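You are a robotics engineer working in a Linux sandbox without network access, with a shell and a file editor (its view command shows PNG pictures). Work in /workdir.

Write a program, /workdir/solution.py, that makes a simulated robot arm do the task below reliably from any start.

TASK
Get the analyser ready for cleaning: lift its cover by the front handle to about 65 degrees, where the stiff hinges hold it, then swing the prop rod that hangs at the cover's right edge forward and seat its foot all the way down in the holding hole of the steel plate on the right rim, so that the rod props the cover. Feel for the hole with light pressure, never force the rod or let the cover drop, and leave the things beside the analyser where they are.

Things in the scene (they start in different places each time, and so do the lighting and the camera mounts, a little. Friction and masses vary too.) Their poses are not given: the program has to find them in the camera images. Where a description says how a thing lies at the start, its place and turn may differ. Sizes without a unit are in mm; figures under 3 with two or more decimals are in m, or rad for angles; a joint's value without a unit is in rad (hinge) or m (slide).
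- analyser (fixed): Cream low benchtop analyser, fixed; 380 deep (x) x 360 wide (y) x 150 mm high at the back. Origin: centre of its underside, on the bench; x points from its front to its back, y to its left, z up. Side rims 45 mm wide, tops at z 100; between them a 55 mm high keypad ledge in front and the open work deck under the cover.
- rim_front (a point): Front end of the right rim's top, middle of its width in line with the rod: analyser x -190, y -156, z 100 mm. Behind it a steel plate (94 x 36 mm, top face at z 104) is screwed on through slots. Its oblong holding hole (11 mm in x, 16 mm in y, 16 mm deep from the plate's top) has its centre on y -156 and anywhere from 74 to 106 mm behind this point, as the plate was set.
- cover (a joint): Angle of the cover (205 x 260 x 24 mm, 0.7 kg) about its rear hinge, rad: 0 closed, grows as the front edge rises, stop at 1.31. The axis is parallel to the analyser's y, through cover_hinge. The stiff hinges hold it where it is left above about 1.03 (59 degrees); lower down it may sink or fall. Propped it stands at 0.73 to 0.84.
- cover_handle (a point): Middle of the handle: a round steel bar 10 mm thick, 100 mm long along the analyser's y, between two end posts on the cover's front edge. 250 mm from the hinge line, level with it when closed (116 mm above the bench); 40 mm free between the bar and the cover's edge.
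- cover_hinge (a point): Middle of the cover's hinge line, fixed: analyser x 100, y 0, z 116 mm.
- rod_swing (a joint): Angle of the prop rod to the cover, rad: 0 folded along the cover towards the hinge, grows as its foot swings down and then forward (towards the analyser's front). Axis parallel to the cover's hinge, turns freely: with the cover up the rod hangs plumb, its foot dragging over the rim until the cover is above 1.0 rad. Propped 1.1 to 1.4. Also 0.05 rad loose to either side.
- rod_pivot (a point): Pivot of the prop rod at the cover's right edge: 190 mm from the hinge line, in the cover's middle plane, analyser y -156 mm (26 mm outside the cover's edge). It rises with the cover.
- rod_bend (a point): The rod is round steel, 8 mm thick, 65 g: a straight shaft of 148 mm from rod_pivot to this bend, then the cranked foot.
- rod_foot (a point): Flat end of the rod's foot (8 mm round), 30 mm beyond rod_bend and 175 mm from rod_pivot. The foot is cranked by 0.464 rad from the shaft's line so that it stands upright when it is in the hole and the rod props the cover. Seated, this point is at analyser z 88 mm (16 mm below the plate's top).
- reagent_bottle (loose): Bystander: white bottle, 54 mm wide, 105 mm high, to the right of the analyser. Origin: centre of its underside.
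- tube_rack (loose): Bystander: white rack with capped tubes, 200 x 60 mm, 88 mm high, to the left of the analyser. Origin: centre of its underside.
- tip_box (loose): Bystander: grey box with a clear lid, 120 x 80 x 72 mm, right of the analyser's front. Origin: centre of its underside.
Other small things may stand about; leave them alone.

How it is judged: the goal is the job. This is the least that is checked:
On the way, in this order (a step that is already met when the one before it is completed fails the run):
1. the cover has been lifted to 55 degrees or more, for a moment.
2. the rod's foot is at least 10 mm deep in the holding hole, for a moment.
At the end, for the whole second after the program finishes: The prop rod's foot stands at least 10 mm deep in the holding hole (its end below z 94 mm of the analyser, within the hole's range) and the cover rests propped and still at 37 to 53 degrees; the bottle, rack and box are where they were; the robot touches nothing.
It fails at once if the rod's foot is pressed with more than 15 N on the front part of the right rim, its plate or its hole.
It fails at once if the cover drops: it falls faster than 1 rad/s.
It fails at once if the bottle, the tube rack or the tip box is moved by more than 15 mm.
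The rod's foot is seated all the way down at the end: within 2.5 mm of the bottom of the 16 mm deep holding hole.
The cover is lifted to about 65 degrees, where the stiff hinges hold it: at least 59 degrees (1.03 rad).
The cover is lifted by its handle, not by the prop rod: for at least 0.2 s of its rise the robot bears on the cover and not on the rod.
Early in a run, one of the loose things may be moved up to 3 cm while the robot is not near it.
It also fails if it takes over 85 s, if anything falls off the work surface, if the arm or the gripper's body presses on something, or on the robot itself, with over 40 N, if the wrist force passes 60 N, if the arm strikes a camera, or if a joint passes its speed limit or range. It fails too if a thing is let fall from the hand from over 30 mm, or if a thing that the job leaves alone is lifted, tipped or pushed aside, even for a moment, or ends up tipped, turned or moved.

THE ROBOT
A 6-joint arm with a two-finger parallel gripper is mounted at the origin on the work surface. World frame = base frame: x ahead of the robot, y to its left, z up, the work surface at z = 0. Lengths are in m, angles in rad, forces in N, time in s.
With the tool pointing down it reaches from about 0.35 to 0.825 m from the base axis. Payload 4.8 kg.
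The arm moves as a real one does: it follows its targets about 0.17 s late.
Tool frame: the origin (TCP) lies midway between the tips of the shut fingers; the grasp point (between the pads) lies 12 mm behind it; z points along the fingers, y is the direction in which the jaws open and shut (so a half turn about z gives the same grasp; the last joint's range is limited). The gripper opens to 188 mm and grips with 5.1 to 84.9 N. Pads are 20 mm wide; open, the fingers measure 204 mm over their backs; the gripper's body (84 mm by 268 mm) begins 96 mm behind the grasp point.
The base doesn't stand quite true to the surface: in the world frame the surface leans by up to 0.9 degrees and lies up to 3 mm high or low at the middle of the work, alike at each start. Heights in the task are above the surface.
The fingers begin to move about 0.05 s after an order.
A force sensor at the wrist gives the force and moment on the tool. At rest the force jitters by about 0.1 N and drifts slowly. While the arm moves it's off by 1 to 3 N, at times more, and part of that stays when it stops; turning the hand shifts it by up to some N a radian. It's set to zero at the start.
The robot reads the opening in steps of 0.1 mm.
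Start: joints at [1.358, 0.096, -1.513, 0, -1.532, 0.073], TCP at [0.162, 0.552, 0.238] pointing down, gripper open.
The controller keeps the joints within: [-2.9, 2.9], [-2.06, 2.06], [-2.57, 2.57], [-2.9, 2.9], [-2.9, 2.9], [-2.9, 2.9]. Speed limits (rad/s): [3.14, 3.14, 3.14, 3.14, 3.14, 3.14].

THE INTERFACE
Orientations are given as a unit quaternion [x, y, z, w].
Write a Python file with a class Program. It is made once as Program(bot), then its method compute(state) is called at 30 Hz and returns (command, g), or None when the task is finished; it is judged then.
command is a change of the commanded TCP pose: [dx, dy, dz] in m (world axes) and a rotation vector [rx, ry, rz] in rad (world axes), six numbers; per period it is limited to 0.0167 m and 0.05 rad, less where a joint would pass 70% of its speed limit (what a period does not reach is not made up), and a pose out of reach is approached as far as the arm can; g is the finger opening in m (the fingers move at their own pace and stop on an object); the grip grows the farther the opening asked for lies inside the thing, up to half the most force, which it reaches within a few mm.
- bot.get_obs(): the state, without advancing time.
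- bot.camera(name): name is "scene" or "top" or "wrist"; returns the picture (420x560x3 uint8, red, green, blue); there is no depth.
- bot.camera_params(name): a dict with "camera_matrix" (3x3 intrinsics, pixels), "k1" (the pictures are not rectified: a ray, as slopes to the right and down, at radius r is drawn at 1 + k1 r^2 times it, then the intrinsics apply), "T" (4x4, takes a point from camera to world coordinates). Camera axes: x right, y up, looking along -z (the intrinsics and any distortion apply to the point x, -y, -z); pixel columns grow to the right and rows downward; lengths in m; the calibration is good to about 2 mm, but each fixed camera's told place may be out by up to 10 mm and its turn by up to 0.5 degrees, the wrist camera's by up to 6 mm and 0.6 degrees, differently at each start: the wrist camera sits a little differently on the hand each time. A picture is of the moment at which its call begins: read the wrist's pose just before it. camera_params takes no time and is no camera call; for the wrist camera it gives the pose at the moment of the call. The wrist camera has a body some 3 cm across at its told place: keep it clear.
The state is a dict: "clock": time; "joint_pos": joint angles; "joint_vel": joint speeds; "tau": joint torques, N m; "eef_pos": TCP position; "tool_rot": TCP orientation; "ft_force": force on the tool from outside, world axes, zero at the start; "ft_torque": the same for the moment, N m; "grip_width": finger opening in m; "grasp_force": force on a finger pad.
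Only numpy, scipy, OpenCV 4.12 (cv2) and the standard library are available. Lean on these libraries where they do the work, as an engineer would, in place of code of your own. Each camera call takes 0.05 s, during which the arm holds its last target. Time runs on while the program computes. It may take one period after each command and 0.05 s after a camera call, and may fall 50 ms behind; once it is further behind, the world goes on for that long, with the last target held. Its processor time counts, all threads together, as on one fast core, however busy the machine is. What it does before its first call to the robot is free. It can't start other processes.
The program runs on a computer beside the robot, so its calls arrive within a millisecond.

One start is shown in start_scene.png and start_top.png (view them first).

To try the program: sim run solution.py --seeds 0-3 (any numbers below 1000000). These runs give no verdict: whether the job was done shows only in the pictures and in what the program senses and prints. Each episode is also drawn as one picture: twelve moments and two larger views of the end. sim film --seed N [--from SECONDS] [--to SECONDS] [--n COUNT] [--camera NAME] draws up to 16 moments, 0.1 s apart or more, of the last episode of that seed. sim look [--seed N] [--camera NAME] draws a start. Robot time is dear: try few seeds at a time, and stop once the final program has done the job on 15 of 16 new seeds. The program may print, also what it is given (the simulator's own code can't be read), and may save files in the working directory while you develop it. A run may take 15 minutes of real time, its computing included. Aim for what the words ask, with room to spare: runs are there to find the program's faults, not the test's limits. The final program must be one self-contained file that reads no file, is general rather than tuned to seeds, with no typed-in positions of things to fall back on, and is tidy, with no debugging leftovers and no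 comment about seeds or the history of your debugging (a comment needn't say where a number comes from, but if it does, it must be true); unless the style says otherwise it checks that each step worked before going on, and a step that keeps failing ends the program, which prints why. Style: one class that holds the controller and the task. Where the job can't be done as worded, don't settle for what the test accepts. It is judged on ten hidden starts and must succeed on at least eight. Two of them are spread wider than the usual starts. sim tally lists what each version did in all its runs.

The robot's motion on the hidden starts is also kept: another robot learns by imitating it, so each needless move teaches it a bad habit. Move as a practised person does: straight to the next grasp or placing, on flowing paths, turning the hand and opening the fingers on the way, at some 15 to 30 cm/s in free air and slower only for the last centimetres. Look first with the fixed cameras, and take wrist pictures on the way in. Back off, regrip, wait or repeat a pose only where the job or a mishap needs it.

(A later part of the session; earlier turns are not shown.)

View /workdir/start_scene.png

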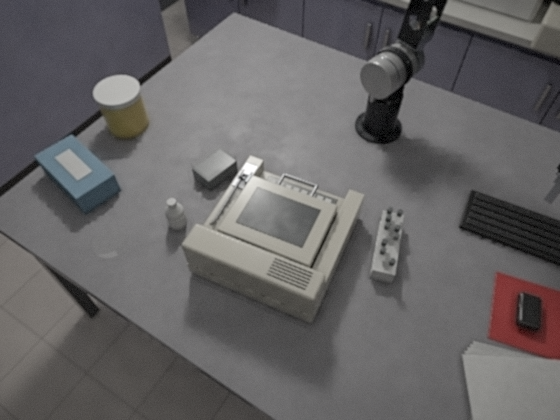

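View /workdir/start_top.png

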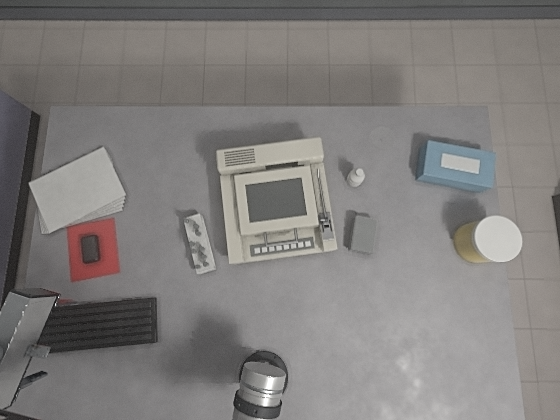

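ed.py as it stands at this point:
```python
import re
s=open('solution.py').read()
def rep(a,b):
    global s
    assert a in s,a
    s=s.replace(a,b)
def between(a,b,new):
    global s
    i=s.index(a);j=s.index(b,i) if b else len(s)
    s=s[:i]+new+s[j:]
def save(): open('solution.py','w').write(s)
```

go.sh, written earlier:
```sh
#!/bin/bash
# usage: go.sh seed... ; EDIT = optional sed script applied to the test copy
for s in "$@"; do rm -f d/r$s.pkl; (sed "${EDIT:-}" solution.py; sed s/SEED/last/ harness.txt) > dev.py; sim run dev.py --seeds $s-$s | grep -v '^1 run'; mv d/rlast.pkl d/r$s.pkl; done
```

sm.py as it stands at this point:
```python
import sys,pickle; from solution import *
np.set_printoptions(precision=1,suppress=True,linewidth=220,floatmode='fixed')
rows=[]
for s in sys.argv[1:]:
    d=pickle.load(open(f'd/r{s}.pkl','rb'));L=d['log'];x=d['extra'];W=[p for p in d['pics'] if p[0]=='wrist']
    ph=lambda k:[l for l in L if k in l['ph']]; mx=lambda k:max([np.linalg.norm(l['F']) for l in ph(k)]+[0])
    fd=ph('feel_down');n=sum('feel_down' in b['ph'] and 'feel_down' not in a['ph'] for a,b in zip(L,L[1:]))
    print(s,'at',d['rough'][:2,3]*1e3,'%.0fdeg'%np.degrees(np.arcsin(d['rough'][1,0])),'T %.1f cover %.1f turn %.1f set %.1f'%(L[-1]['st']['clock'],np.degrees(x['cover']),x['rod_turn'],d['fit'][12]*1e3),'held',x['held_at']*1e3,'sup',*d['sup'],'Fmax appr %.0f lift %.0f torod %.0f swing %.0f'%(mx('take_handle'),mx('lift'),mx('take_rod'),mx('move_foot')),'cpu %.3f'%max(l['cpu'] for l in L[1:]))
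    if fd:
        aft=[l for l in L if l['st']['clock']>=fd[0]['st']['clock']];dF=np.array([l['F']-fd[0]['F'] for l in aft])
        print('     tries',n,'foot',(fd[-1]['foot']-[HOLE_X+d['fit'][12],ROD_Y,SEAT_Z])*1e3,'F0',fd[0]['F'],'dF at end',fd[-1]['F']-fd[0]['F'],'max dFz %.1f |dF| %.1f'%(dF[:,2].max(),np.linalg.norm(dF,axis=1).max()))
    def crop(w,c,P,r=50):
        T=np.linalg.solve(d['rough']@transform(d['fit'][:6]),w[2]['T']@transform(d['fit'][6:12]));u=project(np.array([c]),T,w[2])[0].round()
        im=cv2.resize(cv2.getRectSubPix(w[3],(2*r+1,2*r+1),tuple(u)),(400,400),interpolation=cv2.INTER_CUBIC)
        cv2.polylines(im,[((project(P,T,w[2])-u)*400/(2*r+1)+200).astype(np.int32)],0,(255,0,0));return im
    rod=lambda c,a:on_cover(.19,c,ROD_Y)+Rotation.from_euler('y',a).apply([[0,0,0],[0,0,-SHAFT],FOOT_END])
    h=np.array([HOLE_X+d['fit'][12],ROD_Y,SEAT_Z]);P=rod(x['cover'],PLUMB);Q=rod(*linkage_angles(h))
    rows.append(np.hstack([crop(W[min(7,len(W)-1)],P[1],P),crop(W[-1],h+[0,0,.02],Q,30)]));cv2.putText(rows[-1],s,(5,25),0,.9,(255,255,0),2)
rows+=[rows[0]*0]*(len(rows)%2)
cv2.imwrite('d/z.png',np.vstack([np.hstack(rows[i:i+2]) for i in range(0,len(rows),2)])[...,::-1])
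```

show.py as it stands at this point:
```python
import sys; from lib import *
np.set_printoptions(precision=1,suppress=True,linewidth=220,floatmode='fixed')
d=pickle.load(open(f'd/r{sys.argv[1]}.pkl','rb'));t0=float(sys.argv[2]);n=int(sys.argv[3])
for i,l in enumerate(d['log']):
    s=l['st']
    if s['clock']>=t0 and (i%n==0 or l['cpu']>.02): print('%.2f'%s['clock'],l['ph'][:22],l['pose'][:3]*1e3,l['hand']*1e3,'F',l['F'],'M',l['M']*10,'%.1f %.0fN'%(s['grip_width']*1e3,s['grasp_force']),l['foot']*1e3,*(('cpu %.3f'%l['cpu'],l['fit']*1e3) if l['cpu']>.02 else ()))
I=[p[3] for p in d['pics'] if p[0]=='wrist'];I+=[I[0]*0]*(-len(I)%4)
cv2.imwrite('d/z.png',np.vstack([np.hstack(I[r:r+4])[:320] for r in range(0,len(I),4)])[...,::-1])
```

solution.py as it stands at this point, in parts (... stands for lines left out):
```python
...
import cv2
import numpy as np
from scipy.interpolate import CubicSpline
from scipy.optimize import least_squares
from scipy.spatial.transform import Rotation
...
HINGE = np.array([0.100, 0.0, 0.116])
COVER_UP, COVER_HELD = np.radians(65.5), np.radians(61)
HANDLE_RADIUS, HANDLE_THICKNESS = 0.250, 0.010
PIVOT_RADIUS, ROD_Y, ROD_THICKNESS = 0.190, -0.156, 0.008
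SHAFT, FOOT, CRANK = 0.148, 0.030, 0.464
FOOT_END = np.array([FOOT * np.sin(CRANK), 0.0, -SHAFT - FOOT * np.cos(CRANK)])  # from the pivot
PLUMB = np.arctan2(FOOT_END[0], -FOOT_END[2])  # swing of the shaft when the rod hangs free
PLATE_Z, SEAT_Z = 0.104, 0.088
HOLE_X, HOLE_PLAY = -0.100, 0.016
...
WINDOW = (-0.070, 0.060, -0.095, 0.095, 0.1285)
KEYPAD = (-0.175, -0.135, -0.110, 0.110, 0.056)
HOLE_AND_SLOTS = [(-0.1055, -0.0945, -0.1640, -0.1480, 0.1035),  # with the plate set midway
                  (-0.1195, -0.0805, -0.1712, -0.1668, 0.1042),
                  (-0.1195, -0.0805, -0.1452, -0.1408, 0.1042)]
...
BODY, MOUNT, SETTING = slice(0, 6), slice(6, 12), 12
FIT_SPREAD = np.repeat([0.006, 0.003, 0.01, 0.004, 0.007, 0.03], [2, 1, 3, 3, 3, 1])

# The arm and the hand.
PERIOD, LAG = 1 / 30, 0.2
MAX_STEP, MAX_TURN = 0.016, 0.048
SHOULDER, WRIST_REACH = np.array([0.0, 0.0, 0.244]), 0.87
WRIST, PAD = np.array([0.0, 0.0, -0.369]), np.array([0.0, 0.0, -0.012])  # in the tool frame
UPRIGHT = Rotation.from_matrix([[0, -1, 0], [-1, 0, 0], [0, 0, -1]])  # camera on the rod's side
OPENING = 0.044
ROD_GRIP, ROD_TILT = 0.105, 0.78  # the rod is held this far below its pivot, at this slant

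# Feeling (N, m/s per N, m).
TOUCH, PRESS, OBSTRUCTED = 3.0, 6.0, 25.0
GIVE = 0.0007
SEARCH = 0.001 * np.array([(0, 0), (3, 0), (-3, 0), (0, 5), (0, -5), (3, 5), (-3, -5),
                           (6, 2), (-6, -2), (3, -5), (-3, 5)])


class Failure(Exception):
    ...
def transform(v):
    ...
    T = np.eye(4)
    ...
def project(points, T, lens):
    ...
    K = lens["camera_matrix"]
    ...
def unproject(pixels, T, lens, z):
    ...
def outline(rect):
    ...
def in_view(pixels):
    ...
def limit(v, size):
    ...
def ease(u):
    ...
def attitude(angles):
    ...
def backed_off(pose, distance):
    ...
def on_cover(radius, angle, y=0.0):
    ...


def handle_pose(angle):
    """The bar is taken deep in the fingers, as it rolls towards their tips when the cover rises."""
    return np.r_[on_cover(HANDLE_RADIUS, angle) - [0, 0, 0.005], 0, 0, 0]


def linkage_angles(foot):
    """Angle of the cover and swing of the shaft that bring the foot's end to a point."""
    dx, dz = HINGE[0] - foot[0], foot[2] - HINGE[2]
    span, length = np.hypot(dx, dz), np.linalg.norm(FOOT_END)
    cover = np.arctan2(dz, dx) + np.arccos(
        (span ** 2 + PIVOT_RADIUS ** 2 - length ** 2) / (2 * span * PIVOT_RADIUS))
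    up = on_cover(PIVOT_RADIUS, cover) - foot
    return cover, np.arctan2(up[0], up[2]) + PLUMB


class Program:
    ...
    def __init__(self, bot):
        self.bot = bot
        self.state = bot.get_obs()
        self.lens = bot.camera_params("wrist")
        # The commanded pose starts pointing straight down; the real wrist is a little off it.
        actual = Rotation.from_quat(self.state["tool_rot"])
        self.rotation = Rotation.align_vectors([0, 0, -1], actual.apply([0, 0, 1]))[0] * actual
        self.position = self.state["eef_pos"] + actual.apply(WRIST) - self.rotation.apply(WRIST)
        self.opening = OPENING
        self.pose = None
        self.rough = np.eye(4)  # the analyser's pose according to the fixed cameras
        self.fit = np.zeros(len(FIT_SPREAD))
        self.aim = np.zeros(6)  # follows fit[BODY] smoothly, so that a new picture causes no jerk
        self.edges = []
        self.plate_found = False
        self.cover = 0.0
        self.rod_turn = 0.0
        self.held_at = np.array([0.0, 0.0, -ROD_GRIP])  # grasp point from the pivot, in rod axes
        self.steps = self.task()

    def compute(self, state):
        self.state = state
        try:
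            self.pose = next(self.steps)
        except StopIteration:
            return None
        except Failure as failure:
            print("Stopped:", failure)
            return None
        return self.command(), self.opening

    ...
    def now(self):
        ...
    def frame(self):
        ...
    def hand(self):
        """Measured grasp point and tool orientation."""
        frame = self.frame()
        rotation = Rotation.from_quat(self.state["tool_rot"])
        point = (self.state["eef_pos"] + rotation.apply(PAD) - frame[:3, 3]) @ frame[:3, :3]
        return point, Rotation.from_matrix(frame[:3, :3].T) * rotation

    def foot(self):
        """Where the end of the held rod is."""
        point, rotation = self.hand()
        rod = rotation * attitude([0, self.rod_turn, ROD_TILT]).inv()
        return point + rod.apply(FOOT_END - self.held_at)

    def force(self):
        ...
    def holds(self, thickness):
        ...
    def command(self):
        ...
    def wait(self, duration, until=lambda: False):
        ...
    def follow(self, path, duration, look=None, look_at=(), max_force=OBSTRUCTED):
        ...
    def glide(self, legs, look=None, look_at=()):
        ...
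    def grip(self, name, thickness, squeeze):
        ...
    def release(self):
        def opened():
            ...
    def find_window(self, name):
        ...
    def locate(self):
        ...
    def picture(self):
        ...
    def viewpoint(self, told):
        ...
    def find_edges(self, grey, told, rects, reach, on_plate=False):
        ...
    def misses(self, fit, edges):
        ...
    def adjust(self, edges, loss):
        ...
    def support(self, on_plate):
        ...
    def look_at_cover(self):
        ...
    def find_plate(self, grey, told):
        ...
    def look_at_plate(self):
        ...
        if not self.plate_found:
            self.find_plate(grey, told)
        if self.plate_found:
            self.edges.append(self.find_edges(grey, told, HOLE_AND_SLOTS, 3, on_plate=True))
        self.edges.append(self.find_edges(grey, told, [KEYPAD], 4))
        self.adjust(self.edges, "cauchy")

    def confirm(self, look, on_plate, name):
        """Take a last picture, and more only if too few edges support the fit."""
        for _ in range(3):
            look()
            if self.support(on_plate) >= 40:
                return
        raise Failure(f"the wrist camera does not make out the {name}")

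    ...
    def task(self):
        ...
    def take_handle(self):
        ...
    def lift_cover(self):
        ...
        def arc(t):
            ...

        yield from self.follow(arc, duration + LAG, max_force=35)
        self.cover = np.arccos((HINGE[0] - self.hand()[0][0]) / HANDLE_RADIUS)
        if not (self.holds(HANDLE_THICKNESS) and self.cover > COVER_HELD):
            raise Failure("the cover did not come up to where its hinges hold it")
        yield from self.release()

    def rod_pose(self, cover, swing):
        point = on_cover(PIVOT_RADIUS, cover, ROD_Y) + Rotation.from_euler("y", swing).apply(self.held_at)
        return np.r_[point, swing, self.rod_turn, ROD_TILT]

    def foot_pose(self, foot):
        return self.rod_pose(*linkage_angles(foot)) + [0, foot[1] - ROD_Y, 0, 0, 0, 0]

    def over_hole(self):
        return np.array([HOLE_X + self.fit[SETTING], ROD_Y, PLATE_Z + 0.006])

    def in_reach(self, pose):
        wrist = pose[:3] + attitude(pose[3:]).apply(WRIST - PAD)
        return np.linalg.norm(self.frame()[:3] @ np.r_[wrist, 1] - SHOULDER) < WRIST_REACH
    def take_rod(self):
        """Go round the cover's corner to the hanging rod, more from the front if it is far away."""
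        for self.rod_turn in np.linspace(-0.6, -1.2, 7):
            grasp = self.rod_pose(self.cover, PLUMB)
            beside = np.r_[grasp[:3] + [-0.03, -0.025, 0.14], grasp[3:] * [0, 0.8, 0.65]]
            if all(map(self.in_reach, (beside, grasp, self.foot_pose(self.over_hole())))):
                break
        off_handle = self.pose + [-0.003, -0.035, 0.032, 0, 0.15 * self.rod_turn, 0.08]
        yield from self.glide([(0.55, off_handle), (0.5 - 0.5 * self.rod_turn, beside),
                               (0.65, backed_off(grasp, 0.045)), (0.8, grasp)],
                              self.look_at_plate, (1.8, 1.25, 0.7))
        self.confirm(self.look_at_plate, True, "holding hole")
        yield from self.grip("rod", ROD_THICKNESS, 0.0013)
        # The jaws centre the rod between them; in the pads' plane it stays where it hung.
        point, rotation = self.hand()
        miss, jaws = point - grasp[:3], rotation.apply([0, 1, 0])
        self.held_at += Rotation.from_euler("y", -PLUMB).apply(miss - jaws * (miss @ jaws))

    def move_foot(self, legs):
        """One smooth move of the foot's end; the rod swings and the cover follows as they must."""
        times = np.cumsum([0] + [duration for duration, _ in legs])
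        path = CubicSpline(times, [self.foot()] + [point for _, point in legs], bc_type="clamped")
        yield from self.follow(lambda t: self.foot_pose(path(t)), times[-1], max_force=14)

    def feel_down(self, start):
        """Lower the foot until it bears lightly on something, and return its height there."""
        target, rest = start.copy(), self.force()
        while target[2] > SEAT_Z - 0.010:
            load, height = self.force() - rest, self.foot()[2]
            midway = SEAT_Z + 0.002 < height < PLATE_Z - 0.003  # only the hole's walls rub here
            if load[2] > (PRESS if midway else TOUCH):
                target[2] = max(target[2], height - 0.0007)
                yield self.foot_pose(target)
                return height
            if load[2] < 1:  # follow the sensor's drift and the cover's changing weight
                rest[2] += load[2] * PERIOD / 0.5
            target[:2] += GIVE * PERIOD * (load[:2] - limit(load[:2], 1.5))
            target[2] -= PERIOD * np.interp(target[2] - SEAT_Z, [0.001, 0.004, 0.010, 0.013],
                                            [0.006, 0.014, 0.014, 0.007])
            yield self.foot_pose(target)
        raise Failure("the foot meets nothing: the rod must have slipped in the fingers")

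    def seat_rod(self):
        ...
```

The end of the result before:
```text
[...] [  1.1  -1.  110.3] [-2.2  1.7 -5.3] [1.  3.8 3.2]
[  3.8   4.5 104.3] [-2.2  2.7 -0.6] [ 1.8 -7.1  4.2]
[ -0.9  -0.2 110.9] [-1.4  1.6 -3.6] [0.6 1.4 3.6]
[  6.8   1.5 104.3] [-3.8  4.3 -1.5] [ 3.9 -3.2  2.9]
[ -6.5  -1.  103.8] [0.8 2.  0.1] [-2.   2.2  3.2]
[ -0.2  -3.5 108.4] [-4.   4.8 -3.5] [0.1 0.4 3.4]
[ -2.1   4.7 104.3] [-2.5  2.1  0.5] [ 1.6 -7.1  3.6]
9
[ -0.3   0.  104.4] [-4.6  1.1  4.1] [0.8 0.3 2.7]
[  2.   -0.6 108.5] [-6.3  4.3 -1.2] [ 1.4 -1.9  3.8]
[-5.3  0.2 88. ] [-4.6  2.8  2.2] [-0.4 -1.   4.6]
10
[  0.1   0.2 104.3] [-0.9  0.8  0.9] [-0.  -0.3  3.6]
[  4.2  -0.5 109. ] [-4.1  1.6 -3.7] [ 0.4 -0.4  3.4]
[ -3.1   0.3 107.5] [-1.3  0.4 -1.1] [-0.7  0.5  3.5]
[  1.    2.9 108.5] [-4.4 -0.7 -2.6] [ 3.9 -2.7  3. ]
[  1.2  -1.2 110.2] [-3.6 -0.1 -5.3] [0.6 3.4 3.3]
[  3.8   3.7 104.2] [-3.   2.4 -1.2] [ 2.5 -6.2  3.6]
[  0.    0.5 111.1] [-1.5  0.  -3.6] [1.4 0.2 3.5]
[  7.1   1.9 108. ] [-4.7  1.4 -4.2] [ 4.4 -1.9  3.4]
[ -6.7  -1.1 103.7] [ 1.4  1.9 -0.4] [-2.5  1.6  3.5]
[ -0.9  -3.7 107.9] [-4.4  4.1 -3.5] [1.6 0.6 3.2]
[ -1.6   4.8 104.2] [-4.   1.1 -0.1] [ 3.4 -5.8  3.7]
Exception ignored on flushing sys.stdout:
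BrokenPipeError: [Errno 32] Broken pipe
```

```bash
cd /workdir; python3 - <<'E'
import pickle,numpy as np
from scipy.spatial.transform import Rotation as R
np.set_printoptions(precision=2,suppress=True,linewidth=200)
from solution import *
for s in (1,9,10):
    L=[l for l in pickle.load(open(f'd/r{s}.pkl','rb'))['log'] if 'seat' in l['ph'] and l['st']['clock']>12.3 and l['foot'][2]>.106]
    for d in(.18,.2,.21,.22,.23,.25):
        m=np.array([(l['M']+np.cross(l['hand']-R.from_quat(l['rot']).apply([0,0,d])-on_cover(.19,linkage_angles(l['foot'])[0],ROD_Y),l['F']))[1] for l in L]);print(s,d,'%.3f %.3f'%(m.mean(),m.std()),end=' | ')
    print()
E
python3 - <<'E'
from ed import *
between('def linkage_angles','class Program','''def rod_through(point, own):
    """Pivot and orientation of the rod when its point own (from the pivot, rod axes) is at point."""
    lean = np.arcsin((point[1] - ROD_Y) / -own[2])
    ahead, below = own[0], -own[2] * np.cos(lean)
    dx, dz = HINGE[0] - point[0], point[2] - HINGE[2]
    span = np.hypot(dx, dz)
    cover = np.arctan2(dz, dx) + np.arccos(
        (span ** 2 + PIVOT_RADIUS ** 2 - ahead ** 2 - below ** 2) / (2 * span * PIVOT_RADIUS))
    pivot = on_cover(PIVOT_RADIUS, cover, ROD_Y)
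    swing = np.arctan2(pivot[0] - point[0], pivot[2] - point[2]) + np.arctan2(ahead, below)
    return pivot, Rotation.from_euler("YX", [swing, lean])


def rod_outline(pivot, rod, T, lens):
    """Pixels and normals on the silhouette of the rod's lower shaft and foot."""
    joints = pivot + rod.apply([[0, 0, 0.02 - SHAFT], [0, 0, -SHAFT], FOOT_END])
    shaft, bend, end = project(joints, T, lens)
    radius = lens["camera_matrix"][0, 0] * ROD_THICKNESS / 2 / np.linalg.norm(joints[1] - T[:3, 3])
    centres, angles = [], []
    for a, b, count in ((shaft, bend, 4), (bend, end, 12)):
        heading = np.arctan2(*(b - a)[::-1])
        for side in (-np.pi / 2, np.pi / 2):
            centres += list(np.linspace(a, b, count))
            angles += [heading + side] * count
    centres += [end] * 7
    angles += list(heading + np.linspace(-1.2, 1.2, 7))
    normals = np.c_[np.cos(angles), np.sin(angles)]
    return centres + radius * normals, normals


''')
between('        self.held_at = np','        self.steps','''        self.hold_point = np.array([0.0, 0.0, -ROD_GRIP])  # the hand relative to the rod's pivot
        self.hold_rotation = UPRIGHT
''')
rep('        self.rod_turn = 0.0\n','')
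between('    def foot(self)','    def force','''    def rod(self):
        """Pivot and orientation of the held rod."""
        point, rotation = self.hand()
        rod = rotation * self.hold_rotation.inv()
        return point - rod.apply(self.hold_point), rod

    def foot(self):
        pivot, rod = self.rod()
        return pivot + rod.apply(FOOT_END)

    def swing_load(self):
        """Forward force on the foot, from the moment about the pivot, which the cover cannot affect."""
        point, rotation = self.hand()
        lever = point + rotation.apply(SENSOR - PAD) - self.rod()[0]
        moment = self.state["ft_torque"] @ self.frame()[:3, :3] + np.cross(lever, self.force())
        return moment[1] / np.linalg.norm(FOOT_END)

''')
between('WRIST, PAD =','UPRIGHT','WRIST, SENSOR, PAD = np.outer([-0.369, -0.225, -0.012], [0, 0, 1])  # in the tool frame\n')
rep('''    def confirm(''','''    def look_at_rod(self):
        """Find where the rod lies in the fingers: it need not have hung quite plumb."""
        (point, rotation), (pivot, rod) = self.hand(), self.rod()
        grey, told = self.picture()
        T = self.viewpoint(told)
        pixels, normals = rod_outline(pivot, rod, T, self.lens)
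        # Try turns about the pivot: wide ones in the pads' plane, slight ones out of it.
        jaws = rotation.apply([0, 1, 0])
        grid = np.mgrid[-0.09:0.09:91j, -0.012:0.012:13j].reshape(2, -1).T
        turns = Rotation.from_rotvec(grid @ [jaws, np.cross(jaws, rod.apply([0, 0, 1]))])
        ends = project(pivot + turns.apply(rod.apply(FOOT_END)), T, self.lens)
        trials = pixels + (ends - ends[len(ends) // 2])[:, None]
        outer, inner = (cv2.remap(grey, (trials + side * normals).astype(np.float32), None,
                                  cv2.INTER_LINEAR) for side in (1, -1))
        score = np.sqrt(abs(outer - inner)).mean(1)
        rod = turns[score.argmax()] * rod
        print("rod", grid[score.argmax()] * 175, score.max(), np.median(score))
        self.hold_point, self.hold_rotation = rod.inv().apply(point - pivot), rod.inv() * rotation

    def confirm(''')
between('    def rod_pose','    def over_hole','''    def rod_pose(self, pivot, rod):
        angles = (rod * self.hold_rotation * UPRIGHT.inv()).as_euler("YZX")
        return np.r_[pivot + rod.apply(self.hold_point), angles]

    def foot_pose(self, foot):
        return self.rod_pose(*rod_through(foot, FOOT_END))

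''')
between('        for self.rod_turn','            beside =','''        pivot, hanging = on_cover(PIVOT_RADIUS, self.cover, ROD_Y), Rotation.from_euler("y", PLUMB)
        for turn in np.linspace(-0.5, -1.2, 8):
            self.hold_rotation = attitude([0, turn, ROD_TILT])
            grasp = self.rod_pose(pivot, hanging)
''')
rep('self.rod_turn','turn')
between('        # The jaws centre','    def move_foot','''        # The jaws have drawn the shaft into their middle plane.
        point, rotation = self.hand()
        shaft, jaws = grasp[:3] - pivot, rotation.apply([0, 1, 0])
        rod = Rotation.align_vectors(shaft + jaws * ((point - grasp[:3]) @ jaws), shaft)[0] * hanging
        self.hold_point, self.hold_rotation = rod.inv().apply(point - pivot), rod.inv() * rotation
        self.look_at_rod()

''')
between('        target, rest = start','            target[2] -= PERIOD','''        target, rest, swing_rest, swing = start.copy(), self.force()[2], self.swing_load(), 0.0
        while target[2] > SEAT_Z - 0.010:
            height, load = self.foot()[2], self.force()[2] - rest
            swing += 0.5 * (self.swing_load() - swing_rest - swing)
            if height > PLATE_Z - 0.002:
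                touching = load > PRESS or swing > (0.8 if load > TOUCH else 2.5)
            else:  # rubbing on the hole's walls is not yet its bottom
                touching = load > (TOUCH if height < SEAT_Z + 0.002 else PRESS)
            if touching:
                target[2] = max(target[2], height - 0.0007)
                yield self.foot_pose(target)
                return height
            if height > PLATE_Z + 0.002:  # in the air, all that is felt is drift and the cover's load
                rest += 0.2 * load
                swing_rest += 0.1 * swing
            else:
                rest += 0.06 * load * (load < 1)
                target[0] -= 3 * GIVE * PERIOD * (swing - np.clip(swing, -0.5, 0.5))
''')
rep('TOUCH, PRESS, OBSTRUCTED = 3.0','TOUCH, PRESS, OBSTRUCTED = 2.5')
save()
E
cat >> harness.txt <<'E'
    def feel_down(s,start):
        if not hasattr(s,'_c'):
            s._c=1; k=s.hold_point,s.hold_rotation; f=s.foot(); st=s.state; s.look_at_rod(); s2=s.state; s.state=st; print('hover check',((s.foot()-f)*1e3).round(1)); s.state=s2; s.hold_point,s.hold_rotation=k
        return (yield from super().feel_down(start))
E
sed -i "s/'rod_turn','held_at'/'hold_point'/; s/foot=s.foot()/foot=s.foot(),sw=s.swing_load(),rod=(s.rod()[0],s.rod()[1].as_matrix())/" harness.txt
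sed -i "s/x\['rod_turn'\]/L[-1]['pose'][4]/; s/held_at/hold_point/; s/;P=rod(x.*/;J=np.array([[0,0,0],[0,0,-SHAFT],FOOT_END]);a,b=rod_through(h,FOOT_END);Q=a+b.apply(J)\n    def held(w): a,b=min(L,key=lambda l:abs(l['st']['clock']-w[1]['clock']))['rod'];P=a+J@b.T;return crop(w,P[1:].mean(0),P,30)/; s/crop(W\[min(7,len(W)-1)\],P\[1\],P)/held(W[min(8,len(W)-1)]),held(W[-2])/; s/(400,400)/(300,300)/; s/\*400\/(2\*r+1)+200/*300\/(2*r+1)+150/" sm.py
sed -i "s/l\['foot'\]\*1e3/l['foot']*1e3,'%.2f'%l['sw']/" show.py
./go.sh 1 9 10; python3 sm.py 1 9 10
```

View /workdir/d/z.png

```text
1 0.18 -0.015 0.061 | 1 0.2 -0.053 0.041 | 1 0.21 -0.072 0.034 | 1 0.22 -0.091 0.031 | 1 0.23 -0.110 0.032 | 1 0.25 -0.147 0.047 | 
9 0.18 0.043 0.053 | 9 0.2 -0.031 0.065 | 9 0.21 -0.068 0.076 | 9 0.22 -0.105 0.087 | 9 0.23 -0.142 0.099 | 9 0.25 -0.216 0.126 | 
10 0.18 -0.000 0.052 | 10 0.2 -0.036 0.039 | 10 0.21 -0.054 0.037 | 10 0.22 -0.072 0.039 | 10 0.23 -0.090 0.045 | 10 0.25 -0.126 0.063 | 
seed 1: ran (17.55 s)
  peaks (forces smoothed over 0.04 s; joint_speed as a share of its limit): {'wrist_N': 8.81, 'joint_speed': 0.26}
  printed:
    rod [-4.55 -0.35] 4.2134905 1.9650378
    rod [ 0.   -0.35] 5.462114 3.254079
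    hover check [ 0.3 -0.2 -0.2]
seed 1 drawn, picture: /workdir/pics/film_20_1.png
seed 9: ran (18.75 s)
  peaks (forces smoothed over 0.04 s; joint_speed as a share of its limit): {'wrist_N': 8.84, 'joint_speed': 0.27}
  printed:
    rod [-6.65 -2.1 ] 3.5478523 1.8261127
    rod [-0.7  -0.35] 5.053392 3.0863664
    hover check [ 0.6  0.5 -0.3]
seed 9 drawn, picture: /workdir/pics/film_21_9.png
seed 10: ran (18.28 s)
  peaks (forces smoothed over 0.04 s; joint_speed as a share of its limit): {'wrist_N': 8.32, 'joint_speed': 0.23}
  printed:
    rod [-4.55 -0.35] 4.691695 2.1781406
    rod [ 0.   -0.35] 5.756683 3.5417762
    hover check [ 0.3 -0.2 -0.2]
seed 10 drawn, picture: /workdir/pics/film_22_10.png
1 at [600.0 128.4] 13deg T 16.2 cover 64.7 turn -0.5 set -12.1 held [  -0.9   -1.2 -104.9] sup 358 192 Fmax appr 4 lift 10 torod 4 swing 5 cpu 0.020
     tries 1 foot [ 0.0  0.1 -1.1] F0 [-0.0  0.8 -0.3] dF at end [-0.8 -0.7  3.3] max dFz 4.2 |dF| 4.3
9 at [ 573.3 -132.0] 8deg T 17.4 cover 64.6 turn -0.5 set -6.0 held [  -2.1   -1.3 -104.7] sup 335 172 Fmax appr 3 lift 11 torod 5 swing 6 cpu 0.023
     tries 1 foot [-1.2  0.1 -2.1] F0 [-3.9  0.4  3.0] dF at end [ 0.1 -0.2  3.0] max dFz 3.6 |dF| 6.4
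10 at [606.5 -96.6] -10deg T 16.9 cover 64.6 turn -0.5 set -12.1 held [  -0.6   -0.7 -105.1] sup 357 186 Fmax appr 4 lift 10 torod 7 swing 6 cpu 0.029
     tries 1 foot [-0.0  0.0 -1.4] F0 [ 0.6 -0.3 -0.4] dF at end [-0.9 -0.2  2.6] max dFz 3.7 |dF| 3.8
```

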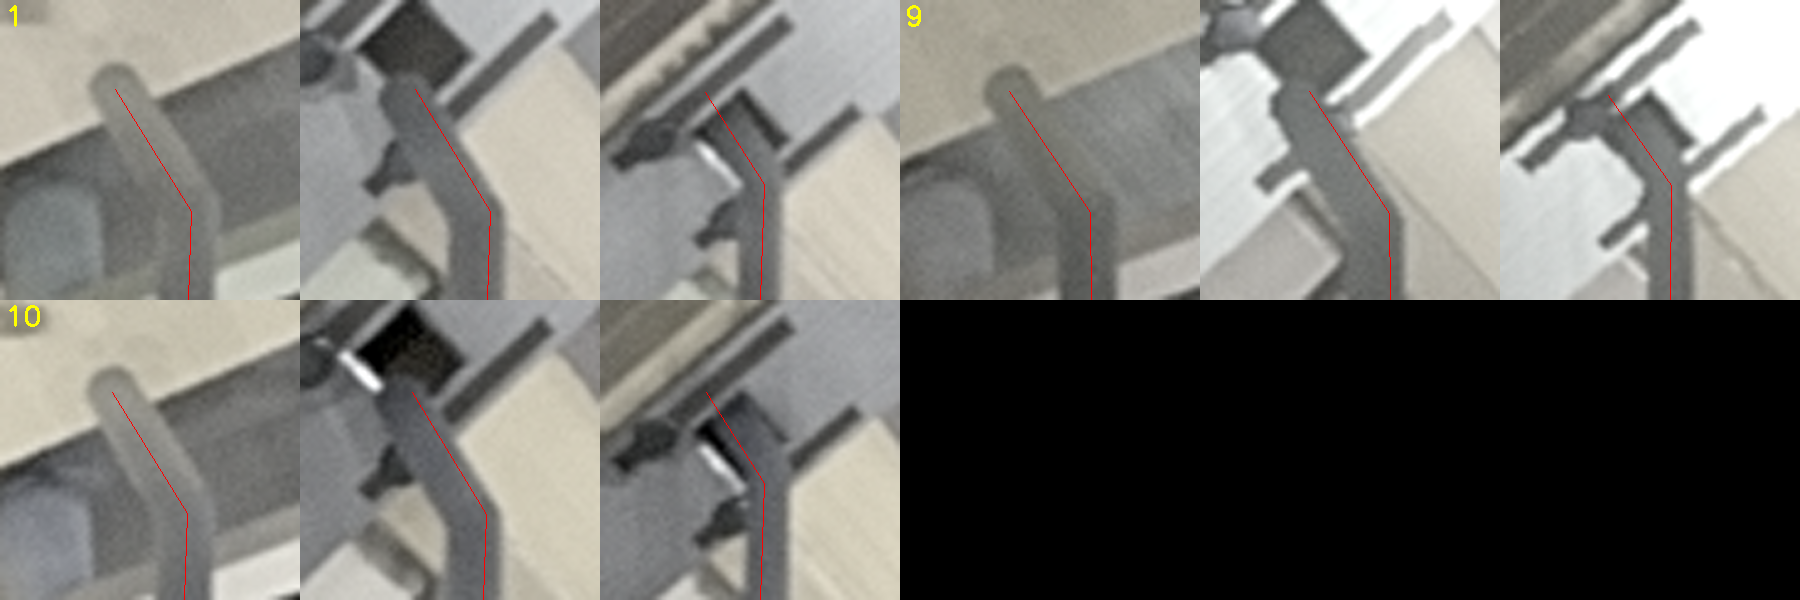

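```bash
cd /workdir; python3 show.py 9 7.5 1 > d/o.txt; awk '$1>8.0 && $1<8.9' d/o.txt | cut -c1-140;  grep -A8 'take_rod/grip' d/o.txt | cut -c1-170; grep -A60 feel_down d/o.txt | awk 'NR%3==0' | cut -c1-170
```

```text
8.03 lift_cover/follow [ -4.4  -0.5 339.2] [ -9.1  -0.1 343.7] F [-5.9 -0.7  1.3] M [-0.5 14.7  1.2] 9.6 23N [  4.5  -0.2 274.0] 4.74
8.07 lift_cover/follow [ -4.4  -0.5 339.2] [ -8.4  -0.1 344.1] F [-5.6 -0.6  1.6] M [-0.4 14.6  1.2] 9.6 23N [  5.3  -0.2 274.3] 4.85
8.10 lift_cover/follow [ -4.4  -0.5 339.3] [ -7.8  -0.1 344.4] F [-6.2 -0.8  1.3] M [-0.7 14.5  1.3] 9.6 23N [  5.8  -0.2 274.6] 4.45
8.13 lift_cover/follow [ -4.4  -0.5 339.3] [ -7.5  -0.1 344.6] F [-6.1 -0.6  1.1] M [-0.7 14.4  1.2] 9.6 23N [  6.2  -0.2 274.8] 4.48
8.17 lift_cover/follow [ -4.4  -0.5 339.3] [ -7.2  -0.1 344.7] F [-6.3 -0.6  1.2] M [-0.6 14.3  1.2] 9.6 23N [  6.4  -0.2 274.9] 4.30
8.20 lift_cover/release/wai [ -4.4  -0.5 339.3] [ -7.1  -0.1 344.7] F [-6.2 -0.6  0.9] M [-0.7 14.4  1.2] 9.6 23N [  6.6  -0.2 274.9] 4.43
8.23 lift_cover/release/wai [ -4.4  -0.5 339.3] [ -7.0  -0.1 344.8] F [-6.1 -0.5  0.8] M [-0.7 14.3  1.3] 9.6 23N [  6.7  -0.2 275.0] 4.40
8.27 lift_cover/release/wai [ -4.4  -0.5 339.3] [ -6.7  -0.1 344.9] F [-6.8 -0.5  0.6] M [-0.5  8.7  0.1] 10.5 1N [  7.0  -0.2 275.2] 0.79
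8.30 lift_cover/release/wai [ -4.4  -0.5 339.3] [ -5.5   0.2 345.1] F [-0.5 -0.1  0.5] M [-0.1 -0.2  0.1] 14.8 0N [  8.4   0.1 275.4] -0.39
8.33 lift_cover/release/wai [ -4.4  -0.5 339.3] [ -4.6   0.6 344.8] F [-0.7 -0.3 -0.2] M [-0.3 -0.0  0.1] 21.0 0N [  9.4   0.5 275.1] -0.44
8.37 take_rod/glide/follow [ -4.4  -0.6 339.5] [ -4.2   0.9 344.4] F [-0.9 -0.3 -0.5] M [-0.4 -0.2  0.0] 28.2 0N [  8.1 -43.7 290.3] -0.81
8.40 take_rod/glide/follow [ -4.4  -0.9 340.3] [ -3.9   1.2 343.9] F [-1.0  0.0 -0.8] M [-0.2 -0.0  0.1] 35.5 0N [  8.4 -43.3 289.8] -0.82
8.43 take_rod/glide/follow [ -4.4  -1.3 341.4] [ -3.7   1.6 343.5] F [-1.0 -0.1 -0.7] M [-0.3  0.0  0.2] 39.7 0N [  8.6 -42.9 289.4] -0.81
8.47 take_rod/glide/follow [ -4.4  -1.9 343.0] [ -3.5   1.8 343.1] F [-0.9 -0.1 -0.3] M [-0.2  0.0  0.0] 41.9 0N [  8.7 -42.7 289.0] -0.69
8.50 take_rod/glide/follow [ -4.5  -2.8 344.8] [ -3.4   2.1 342.6] F [-1.2  0.1 -0.0] M [-0.1  0.2  0.2] 43.0 0N [  8.9 -42.4 288.5] -0.82
8.53 take_rod/glide/follow [ -4.5  -3.9 347.0] [ -3.1   2.3 342.3] F [-1.4 -0.1 -0.7] M [-0.1  0.3  0.1] 43.5 0N [  9.1 -42.2 288.1] -0.90
8.57 take_rod/glide/follow [ -4.6  -5.3 349.3] [ -2.7   2.4 342.3] F [-0.9 -0.1 -1.2] M [-0.1 -0.1  0.2] 43.8 0N [  9.5 -42.0 288.2] -0.77
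8.60 take_rod/glide/follow [ -4.8  -7.0 351.8] [ -2.3   2.7 342.9] F [-1.0  0.3 -0.8] M [-0.3 -0.2  0.2] 43.9 0N [ 10.0 -41.7 288.7] -0.85
8.63 take_rod/glide/follow [ -4.9  -9.0 354.3] [ -2.0   3.1 343.9] F [-1.1  0.6 -0.9] M [-0.3  0.2  0.2] 43.9 0N [ 10.2 -41.3 289.7] -0.75
8.67 take_rod/glide/follow [ -5.1 -11.3 356.9] [ -1.8   3.1 345.3] F [ 0.4  2.9 -1.0] M [ 2.3 -0.8  0.2] 44.0 0N [ 10.4 -41.1 290.9] -0.15
8.70 take_rod/glide/follow [ -5.3 -13.9 359.6] [ -2.2   1.3 347.0] F [-0.8  1.2 -0.7] M [-0.1 -0.1  0.2] 44.0 0N [  9.8 -42.8 292.5] -0.72
8.73 take_rod/glide/follow [ -5.6 -17.0 362.1] [ -2.7  -0.8 348.9] F [-1.2  0.3 -0.3] M [-0.5  0.2  0.0] 44.0 0N [  9.1 -44.8 294.4] -0.87
8.77 take_rod/glide/follow [ -5.9 -20.4 364.5] [ -3.0  -2.7 351.1] F [-0.9  1.0 -0.2] M [ 0.1 -0.0  0.1] 44.0 0N [  8.6 -46.6 296.4] -0.76
8.80 take_rod/glide/follow [ -6.2 -24.1 366.8] [ -3.3  -4.9 353.4] F [-0.7  1.4 -0.1] M [ 0.2 -0.1  0.1] 44.0 0N [  8.1 -48.6 298.5] -0.59
8.83 take_rod/glide/follow [ -6.7 -28.4 368.8] [ -3.6  -7.5 355.8] F [-0.9  0.2 -0.3] M [-0.1  0.0  0.2] 44.0 0N [  7.5 -51.0 300.7] -0.65
8.87 take_rod/glide/follow [ -7.1 -33.0 370.5] [ -4.0 -10.3 358.2] F [ 0.1 -0.2 -1.0] M [-0.3  0.1  0.1] 44.0 0N [  6.9 -53.6 302.9] 0.18
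11.15 take_rod/grip/wait [  10.6 -156.0  183.0] [  11.9 -154.3  182.9] F [-1.2 -0.3 -0.2] M [-8.4  3.7 -0.1] 44.0 0N [  20.0 -153.9  112.2] 1.77
11.23 take_rod/grip/wait [  10.6 -156.0  183.0] [  11.8 -154.3  182.9] F [-0.9 -0.2 -0.2] M [-8.4  3.8 -0.1] 44.0 0N [  19.9 -154.0  112.3] 1.82
11.27 take_rod/grip/wait [  10.6 -156.0  183.0] [  11.8 -154.2  183.0] F [-0.9 -0.1 -0.1] M [-8.3  3.6 -0.1] 43.1 0N [  19.8 -154.0  112.4] 1.77
11.30 take_rod/grip/wait [  10.6 -156.0  183.0] [  11.7 -154.2  183.0] F [-0.9 -0.1 -0.0] M [-8.3  3.7  0.0] 38.8 0N [  19.8 -154.0  112.4] 1.84
11.33 take_rod/grip/wait [  10.6 -156.0  183.0] [  11.7 -154.2  183.1] F [-0.7  0.0 -0.0] M [-8.3  3.5 -0.0] 32.6 0N [  19.8 -154.1  112.5] 1.79
11.37 take_rod/grip/wait [  10.6 -156.0  183.0] [  11.6 -154.3  183.1] F [-0.8 -0.3 -0.1] M [-8.3  3.8  0.1] 25.4 0N [  19.7 -154.2  112.5] 1.87
11.40 take_rod/grip/wait [  10.6 -156.0  183.0] [  11.5 -154.3  183.1] F [-0.9 -0.3 -0.1] M [-8.5  3.8 -0.0] 17.8 0N [  19.6 -154.2  112.5] 1.83
11.43 take_rod/grip/wait [  10.6 -156.0  183.0] [  11.5 -154.3  183.2] F [-0.9 -0.0 -0.1] M [-8.3  3.6 -0.1] 12.2 0N [  19.6 -154.2  112.5] 1.73
11.47 take_rod/grip/wait [  10.6 -156.0  183.0] [  11.6 -154.3  183.2] F [-0.7 -0.1  0.1] M [-8.3  3.6 -0.1] 9.5 0N [  19.7 -154.2  112.6] 1.91
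11.50 take_rod/grip/wait [  10.6 -156.0  183.0] [  11.5 -154.3  183.3] F [ 0.3 -0.8 -0.5] M [-8.1  4.4  1.0] 8.1 2N [  19.6 -154.3  112.6] 2.45
11.53 take_rod/grip/wait [  10.6 -156.0  183.0] [  11.2 -154.2  183.3] F [-2.8  1.1  0.5] M [-6.7  4.4  3.3] 7.6 23N [  19.3 -154.1  112.6] 1.91
11.57 take_rod/grip/wait [  10.6 -156.0  183.0] [  11.2 -154.2  183.3] F [-2.5  0.6 -0.0] M [-7.6  4.4  3.0] 7.5 32N [  19.3 -154.2  112.6] 1.73
11.60 seat_rod/move_foot/fol [  11.0 -154.2  183.3] [  11.1 -154.2  183.3] F [-2.8  0.9  0.1] M [-7.3  4.4  3.0] 7.5 33N [  23.0 -150.9  112.5] 1.77
11.68 seat_rod/move_foot/fol [  10.7 -154.2  183.3] [  11.1 -154.3  183.3] F [-2.6  1.1 -0.3] M [-7.1  4.3  2.7] 7.5 34N [  23.0 -150.9  112.5] 1.56
11.72 seat_rod/move_foot/fol [  10.2 -154.2  183.3] [  10.9 -154.5  183.3] F [-2.3  1.0 -0.5] M [-7.4  4.6  2.4] 7.5 34N [  22.9 -151.1  112.5] 1.74
11.75 seat_rod/move_foot/fol [   9.4 -154.3  183.4] [  10.9 -154.5  183.3] F [-2.3  1.1 -0.4] M [-7.6  4.6  2.5] 7.5 34N [  22.9 -151.1  112.5] 1.82
11.78 seat_rod/move_foot/fol [   8.5 -154.3  183.5] [  10.9 -154.4  183.3] F [-2.1  1.5  0.4] M [-6.2  3.8  2.4] 7.5 34N [  22.8 -151.1  112.5] 1.72
11.82 seat_rod/move_foot/fol [   7.3 -154.4  183.5] [  10.8 -154.5  183.2] F [-1.9  1.6  1.4] M [-4.7  2.9  2.4] 7.5 34N [  22.6 -151.2  112.5] 1.62
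11.85 seat_rod/move_foot/fol [   6.0 -154.4  183.6] [  10.3 -154.7  183.3] F [-1.3  1.1  3.1] M [-3.4  1.5  1.2] 7.5 33N [  22.0 -151.4  112.4] 1.69
11.88 seat_rod/move_foot/fol [   4.5 -154.5  183.6] [   9.3 -154.7  183.2] F [-1.5  2.2  2.4] M [-3.6  2.0  1.1] 7.5 33N [  20.6 -151.3  112.4] 1.57
13.27 seat_rod/feel_down/fee [ -80.3 -157.3  176.4] [ -79.5 -157.2  177.6] F [-3.5  0.2  2.9] M [-2.8 -0.1  4.6] 7.5 35N [-105.0 -155.9  110.5] -1.25
13.37 seat_rod/feel_down/fee [ -80.6 -157.3  175.8] [ -80.1 -157.4  177.5] F [-3.8  0.6  2.7] M [-2.8 -0.2  4.6] 7.5 35N [-105.8 -156.1  110.4] -1.43
13.47 seat_rod/feel_down/fee [ -80.8 -157.3  175.2] [ -80.2 -157.4  177.5] F [-3.6  0.9  2.5] M [-2.8 -0.2  4.7] 7.5 35N [-105.8 -156.2  110.4] -1.39
13.57 seat_rod/feel_down/fee [ -81.0 -157.3  174.5] [ -80.4 -157.2  176.3] F [-4.1  0.7  3.7] M [-1.2  0.0  5.8] 7.5 37N [-105.9 -155.9  109.1] -1.31
13.67 seat_rod/feel_down/fee [ -81.2 -157.3  173.9] [ -81.5 -157.3  174.1] F [-5.0  1.2  4.1] M [0.2 0.8 7.5] 7.6 40N [-106.9 -155.9  106.9] -1.23
13.77 seat_rod/feel_down/fee [ -81.4 -157.3  173.3] [ -82.8 -158.4  173.3] F [-4.4  2.6  3.5] M [0.2 0.7 6.4] 7.6 39N [-108.1 -157.0  106.1] -1.06
13.87 seat_rod/feel_down/fee [ -81.7 -157.3  172.7] [ -82.9 -158.4  173.0] F [-4.4  2.8  3.2] M [-0.7  0.8  6.1] 7.6 38N [-107.9 -157.1  105.7] -1.06
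13.97 seat_rod/feel_down/fee [ -81.9 -157.3  172.1] [ -82.5 -157.9  172.8] F [-4.3  1.8  3.0] M [-1.4  0.9  6.3] 7.6 37N [-107.2 -156.6  105.3] -0.98
14.07 seat_rod/feel_down/fee [ -82.1 -157.3  171.4] [ -82.3 -157.8  172.6] F [-4.2  1.6  3.3] M [-1.4  0.4  5.6] 7.6 37N [-106.7 -156.5  105.0] -1.13
14.17 seat_rod/feel_down/fee [ -82.3 -157.3  170.8] [ -82.4 -157.7  172.2] F [-4.2  1.2  3.0] M [-1.8  0.4  5.8] 7.6 36N [-106.5 -156.4  104.5] -1.17
14.27 seat_rod/feel_down/fee [ -82.5 -157.3  170.2] [ -82.5 -157.6  171.6] F [-4.1  1.5  3.0] M [-2.0  0.4  5.5] 7.6 36N [-106.4 -156.3  103.9] -1.12
14.37 seat_rod/feel_down/fee [ -82.8 -157.3  169.6] [ -82.7 -157.6  171.0] F [-3.7  1.2  2.8] M [-2.1  0.4  5.5] 7.6 36N [-106.4 -156.3  103.2] -0.98
14.47 seat_rod/feel_down/fee [ -83.0 -157.3  168.9] [ -82.9 -157.5  170.4] F [-3.8  0.8  2.7] M [-2.0  0.3  5.5] 7.5 36N [-106.4 -156.2  102.5] -1.08
14.57 seat_rod/feel_down/fee [ -83.2 -157.3  168.2] [ -83.0 -157.4  170.1] F [-3.4  0.4  4.5] M [-1.1  0.6  5.2] 7.5 35N [-106.2 -156.2  102.1] -0.39
14.67 seat_rod/feel_down/fee [ -83.6 -157.3  167.4] [ -83.4 -157.4  169.6] F [-4.5  0.5  3.6] M [-2.1  2.2  6.4] 7.5 35N [-106.4 -156.2  101.5] -0.15
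14.77 seat_rod/feel_down/fee [ -84.1 -157.3  166.2] [ -83.9 -157.4  168.3] F [-4.7  0.5  3.6] M [-2.1  2.1  6.7] 7.5 36N [-106.7 -156.1  100.2] -0.31
14.87 seat_rod/feel_down/fee [ -84.6 -157.3  165.0] [ -84.2 -157.3  167.5] F [-4.8  0.8  4.0] M [-1.8  2.5  6.9] 7.5 36N [-106.7 -156.1   99.3] -0.06
14.97 seat_rod/feel_down/fee [ -85.1 -157.3  163.7] [ -84.6 -157.3  166.4] F [-4.7  1.0  3.6] M [-1.9  2.6  7.0] 7.5 36N [-106.8 -156.1   98.1] 0.02
15.07 seat_rod/feel_down/fee [ -85.6 -157.3  162.4] [ -85.1 -157.3  165.2] F [-5.1  1.5  3.3] M [-1.9  2.6  7.2] 7.5 36N [-106.8 -156.0   96.7] -0.20
15.17 seat_rod/feel_down/fee [ -86.2 -157.3  161.1] [ -85.5 -157.3  163.9] F [-4.5  0.7  3.7] M [-2.0  2.6  7.2] 7.5 36N [-106.9 -156.0   95.3] 0.12
15.27 seat_rod/feel_down/fee [ -86.7 -157.3  159.9] [ -85.9 -157.3  162.6] F [-4.6  0.7  3.2] M [-2.3  2.3  7.0] 7.5 36N [-106.9 -156.0   93.9] -0.14
15.37 seat_rod/feel_down/fee [ -87.0 -157.3  158.9] [ -86.4 -157.3  161.4] F [-4.8  0.7  3.0] M [-2.5  2.0  6.9] 7.5 36N [-107.0 -156.0   92.5] -0.42
15.47 seat_rod/feel_down/fee [ -87.3 -157.3  158.2] [ -86.8 -157.3  160.2] F [-4.9  0.5  2.6] M [-2.6  1.4  6.6] 7.5 36N [-107.0 -156.0   91.3] -0.86
15.57 seat_rod/feel_down/fee [ -87.5 -157.3  157.7] [ -87.1 -157.3  159.3] F [-4.5  0.7  2.9] M [-2.9  1.1  6.4] 7.6 36N [-107.0 -156.0   90.3] -0.79
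15.67 seat_rod/feel_down/fee [ -87.7 -157.3  157.1] [ -87.4 -157.3  158.5] F [-4.4  0.7  3.0] M [-2.9  1.1  6.4] 7.5 36N [-107.2 -156.0   89.5] -0.73
15.77 seat_rod/feel_down/fee [ -87.9 -157.3  156.6] [ -87.6 -157.2  157.9] F [-4.5  0.5  3.2] M [-3.1  1.2  6.3] 7.5 36N [-107.2 -156.0   88.8] -0.70
15.87 seat_rod/feel_down/fee [ -88.1 -157.3  156.0] [ -87.8 -157.3  157.4] F [-4.2  0.6  2.9] M [-3.3  1.2  6.4] 7.5 36N [-107.3 -156.0   88.2] -0.64
15.97 seat_rod/feel_down/fee [ -88.3 -157.3  155.4] [ -88.1 -157.3  156.8] F [-4.4  0.7  2.7] M [-3.2  1.2  6.3] 7.5 36N [-107.3 -156.0   87.6] -0.73
16.07 seat_rod/feel_down/fee [ -88.5 -157.3  154.9] [ -88.3 -157.2  156.3] F [-4.5  0.6  2.9] M [-3.2  1.3  6.3] 7.5 36N [-107.4 -156.0   87.0] -0.66
16.17 seat_rod/feel_down/fee [ -88.7 -157.3  154.3] [ -88.5 -157.2  155.7] F [-4.5  0.9  2.6] M [-3.3  1.4  6.2] 7.5 36N [-107.4 -156.0   86.4] -0.67
16.27 seat_rod/feel_down/fee [ -88.9 -157.3  153.8] [ -88.7 -157.2  155.4] F [-4.2  0.7  3.9] M [-2.0  1.4  5.9] 7.5 35N [-107.4 -155.9   86.0] -0.29
16.37 seat_rod/feel_down/fee [ -88.7 -157.3  154.6] [ -88.7 -157.2  155.3] F [-3.8  0.2  6.0] M [0.2 1.3 5.3] 7.5 35N [-107.2 -155.9   85.9] 0.31
16.47 release/wait [ -88.7 -157.3  154.6] [ -88.7 -157.3  155.2] F [-2.9  1.2  4.8] M [-2.5  3.1  2.3] 8.4 1N [-107.1 -156.0   85.8] 1.50
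16.57 glide/follow [ -88.6 -157.5  154.9] [ -87.6 -157.4  154.4] F [ 0.1 -1.8 -0.2] M [-9.0 -1.0 -0.3] 26.1 0N [-106.1 -156.2   85.0] -0.59
16.67 glide/follow [ -88.3 -160.8  159.3] [ -87.4 -156.8  154.1] F [-0.9  0.0 -1.5] M [-8.4 -0.5  0.0] 41.5 0N [-105.9 -155.5   84.7] -1.02
16.77 glide/follow [ -87.7 -167.1  167.7] [ -87.3 -156.3  156.1] F [-1.4  0.1 -2.0] M [-8.6 -0.4  0.1] 43.7 0N [-105.9 -155.1   86.7] -1.28
16.87 glide/follow [ -86.8 -175.3  178.6] [ -85.4 -158.2  162.5] F [-0.1  0.4 -0.9] M [-7.8 -0.7 -0.1] 44.0 0N [-103.9 -157.1   93.1] -0.65
16.97 glide/follow [ -85.9 -184.2  190.5] [ -85.0 -165.2  170.6] F [-0.5  0.5 -1.1] M [-7.6 -1.3 -0.3] 44.0 0N [-103.5 -164.0  101.2] -1.16
17.07 glide/follow [ -85.0 -192.7  201.9] [ -85.2 -174.3  180.8] F [-0.6  0.4 -0.7] M [-7.5 -1.4 -0.4] 44.0 0N [-103.9 -173.2  111.4] -1.21
17.17 glide/follow [ -84.3 -199.7  211.4] [ -84.8 -183.3  192.0] F [-0.2 -0.1  0.0] M [-8.6 -0.3  0.3] 44.0 0N [-103.6 -182.3  122.6] -0.22
17.27 glide/follow [ -83.8 -204.1  217.3] [ -84.1 -191.5  202.7] F [-0.7  0.3 -0.4] M [-8.0 -0.7  0.0] 44.0 0N [-102.9 -190.5  133.4] -0.81
17.37 glide/follow [ -83.8 -205.1  218.5] [ -83.5 -198.1  211.4] F [-0.7 -0.9  0.1] M [-8.0 -0.7 -0.1] 44.0 0N [-102.3 -197.1  142.1] -0.71
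```

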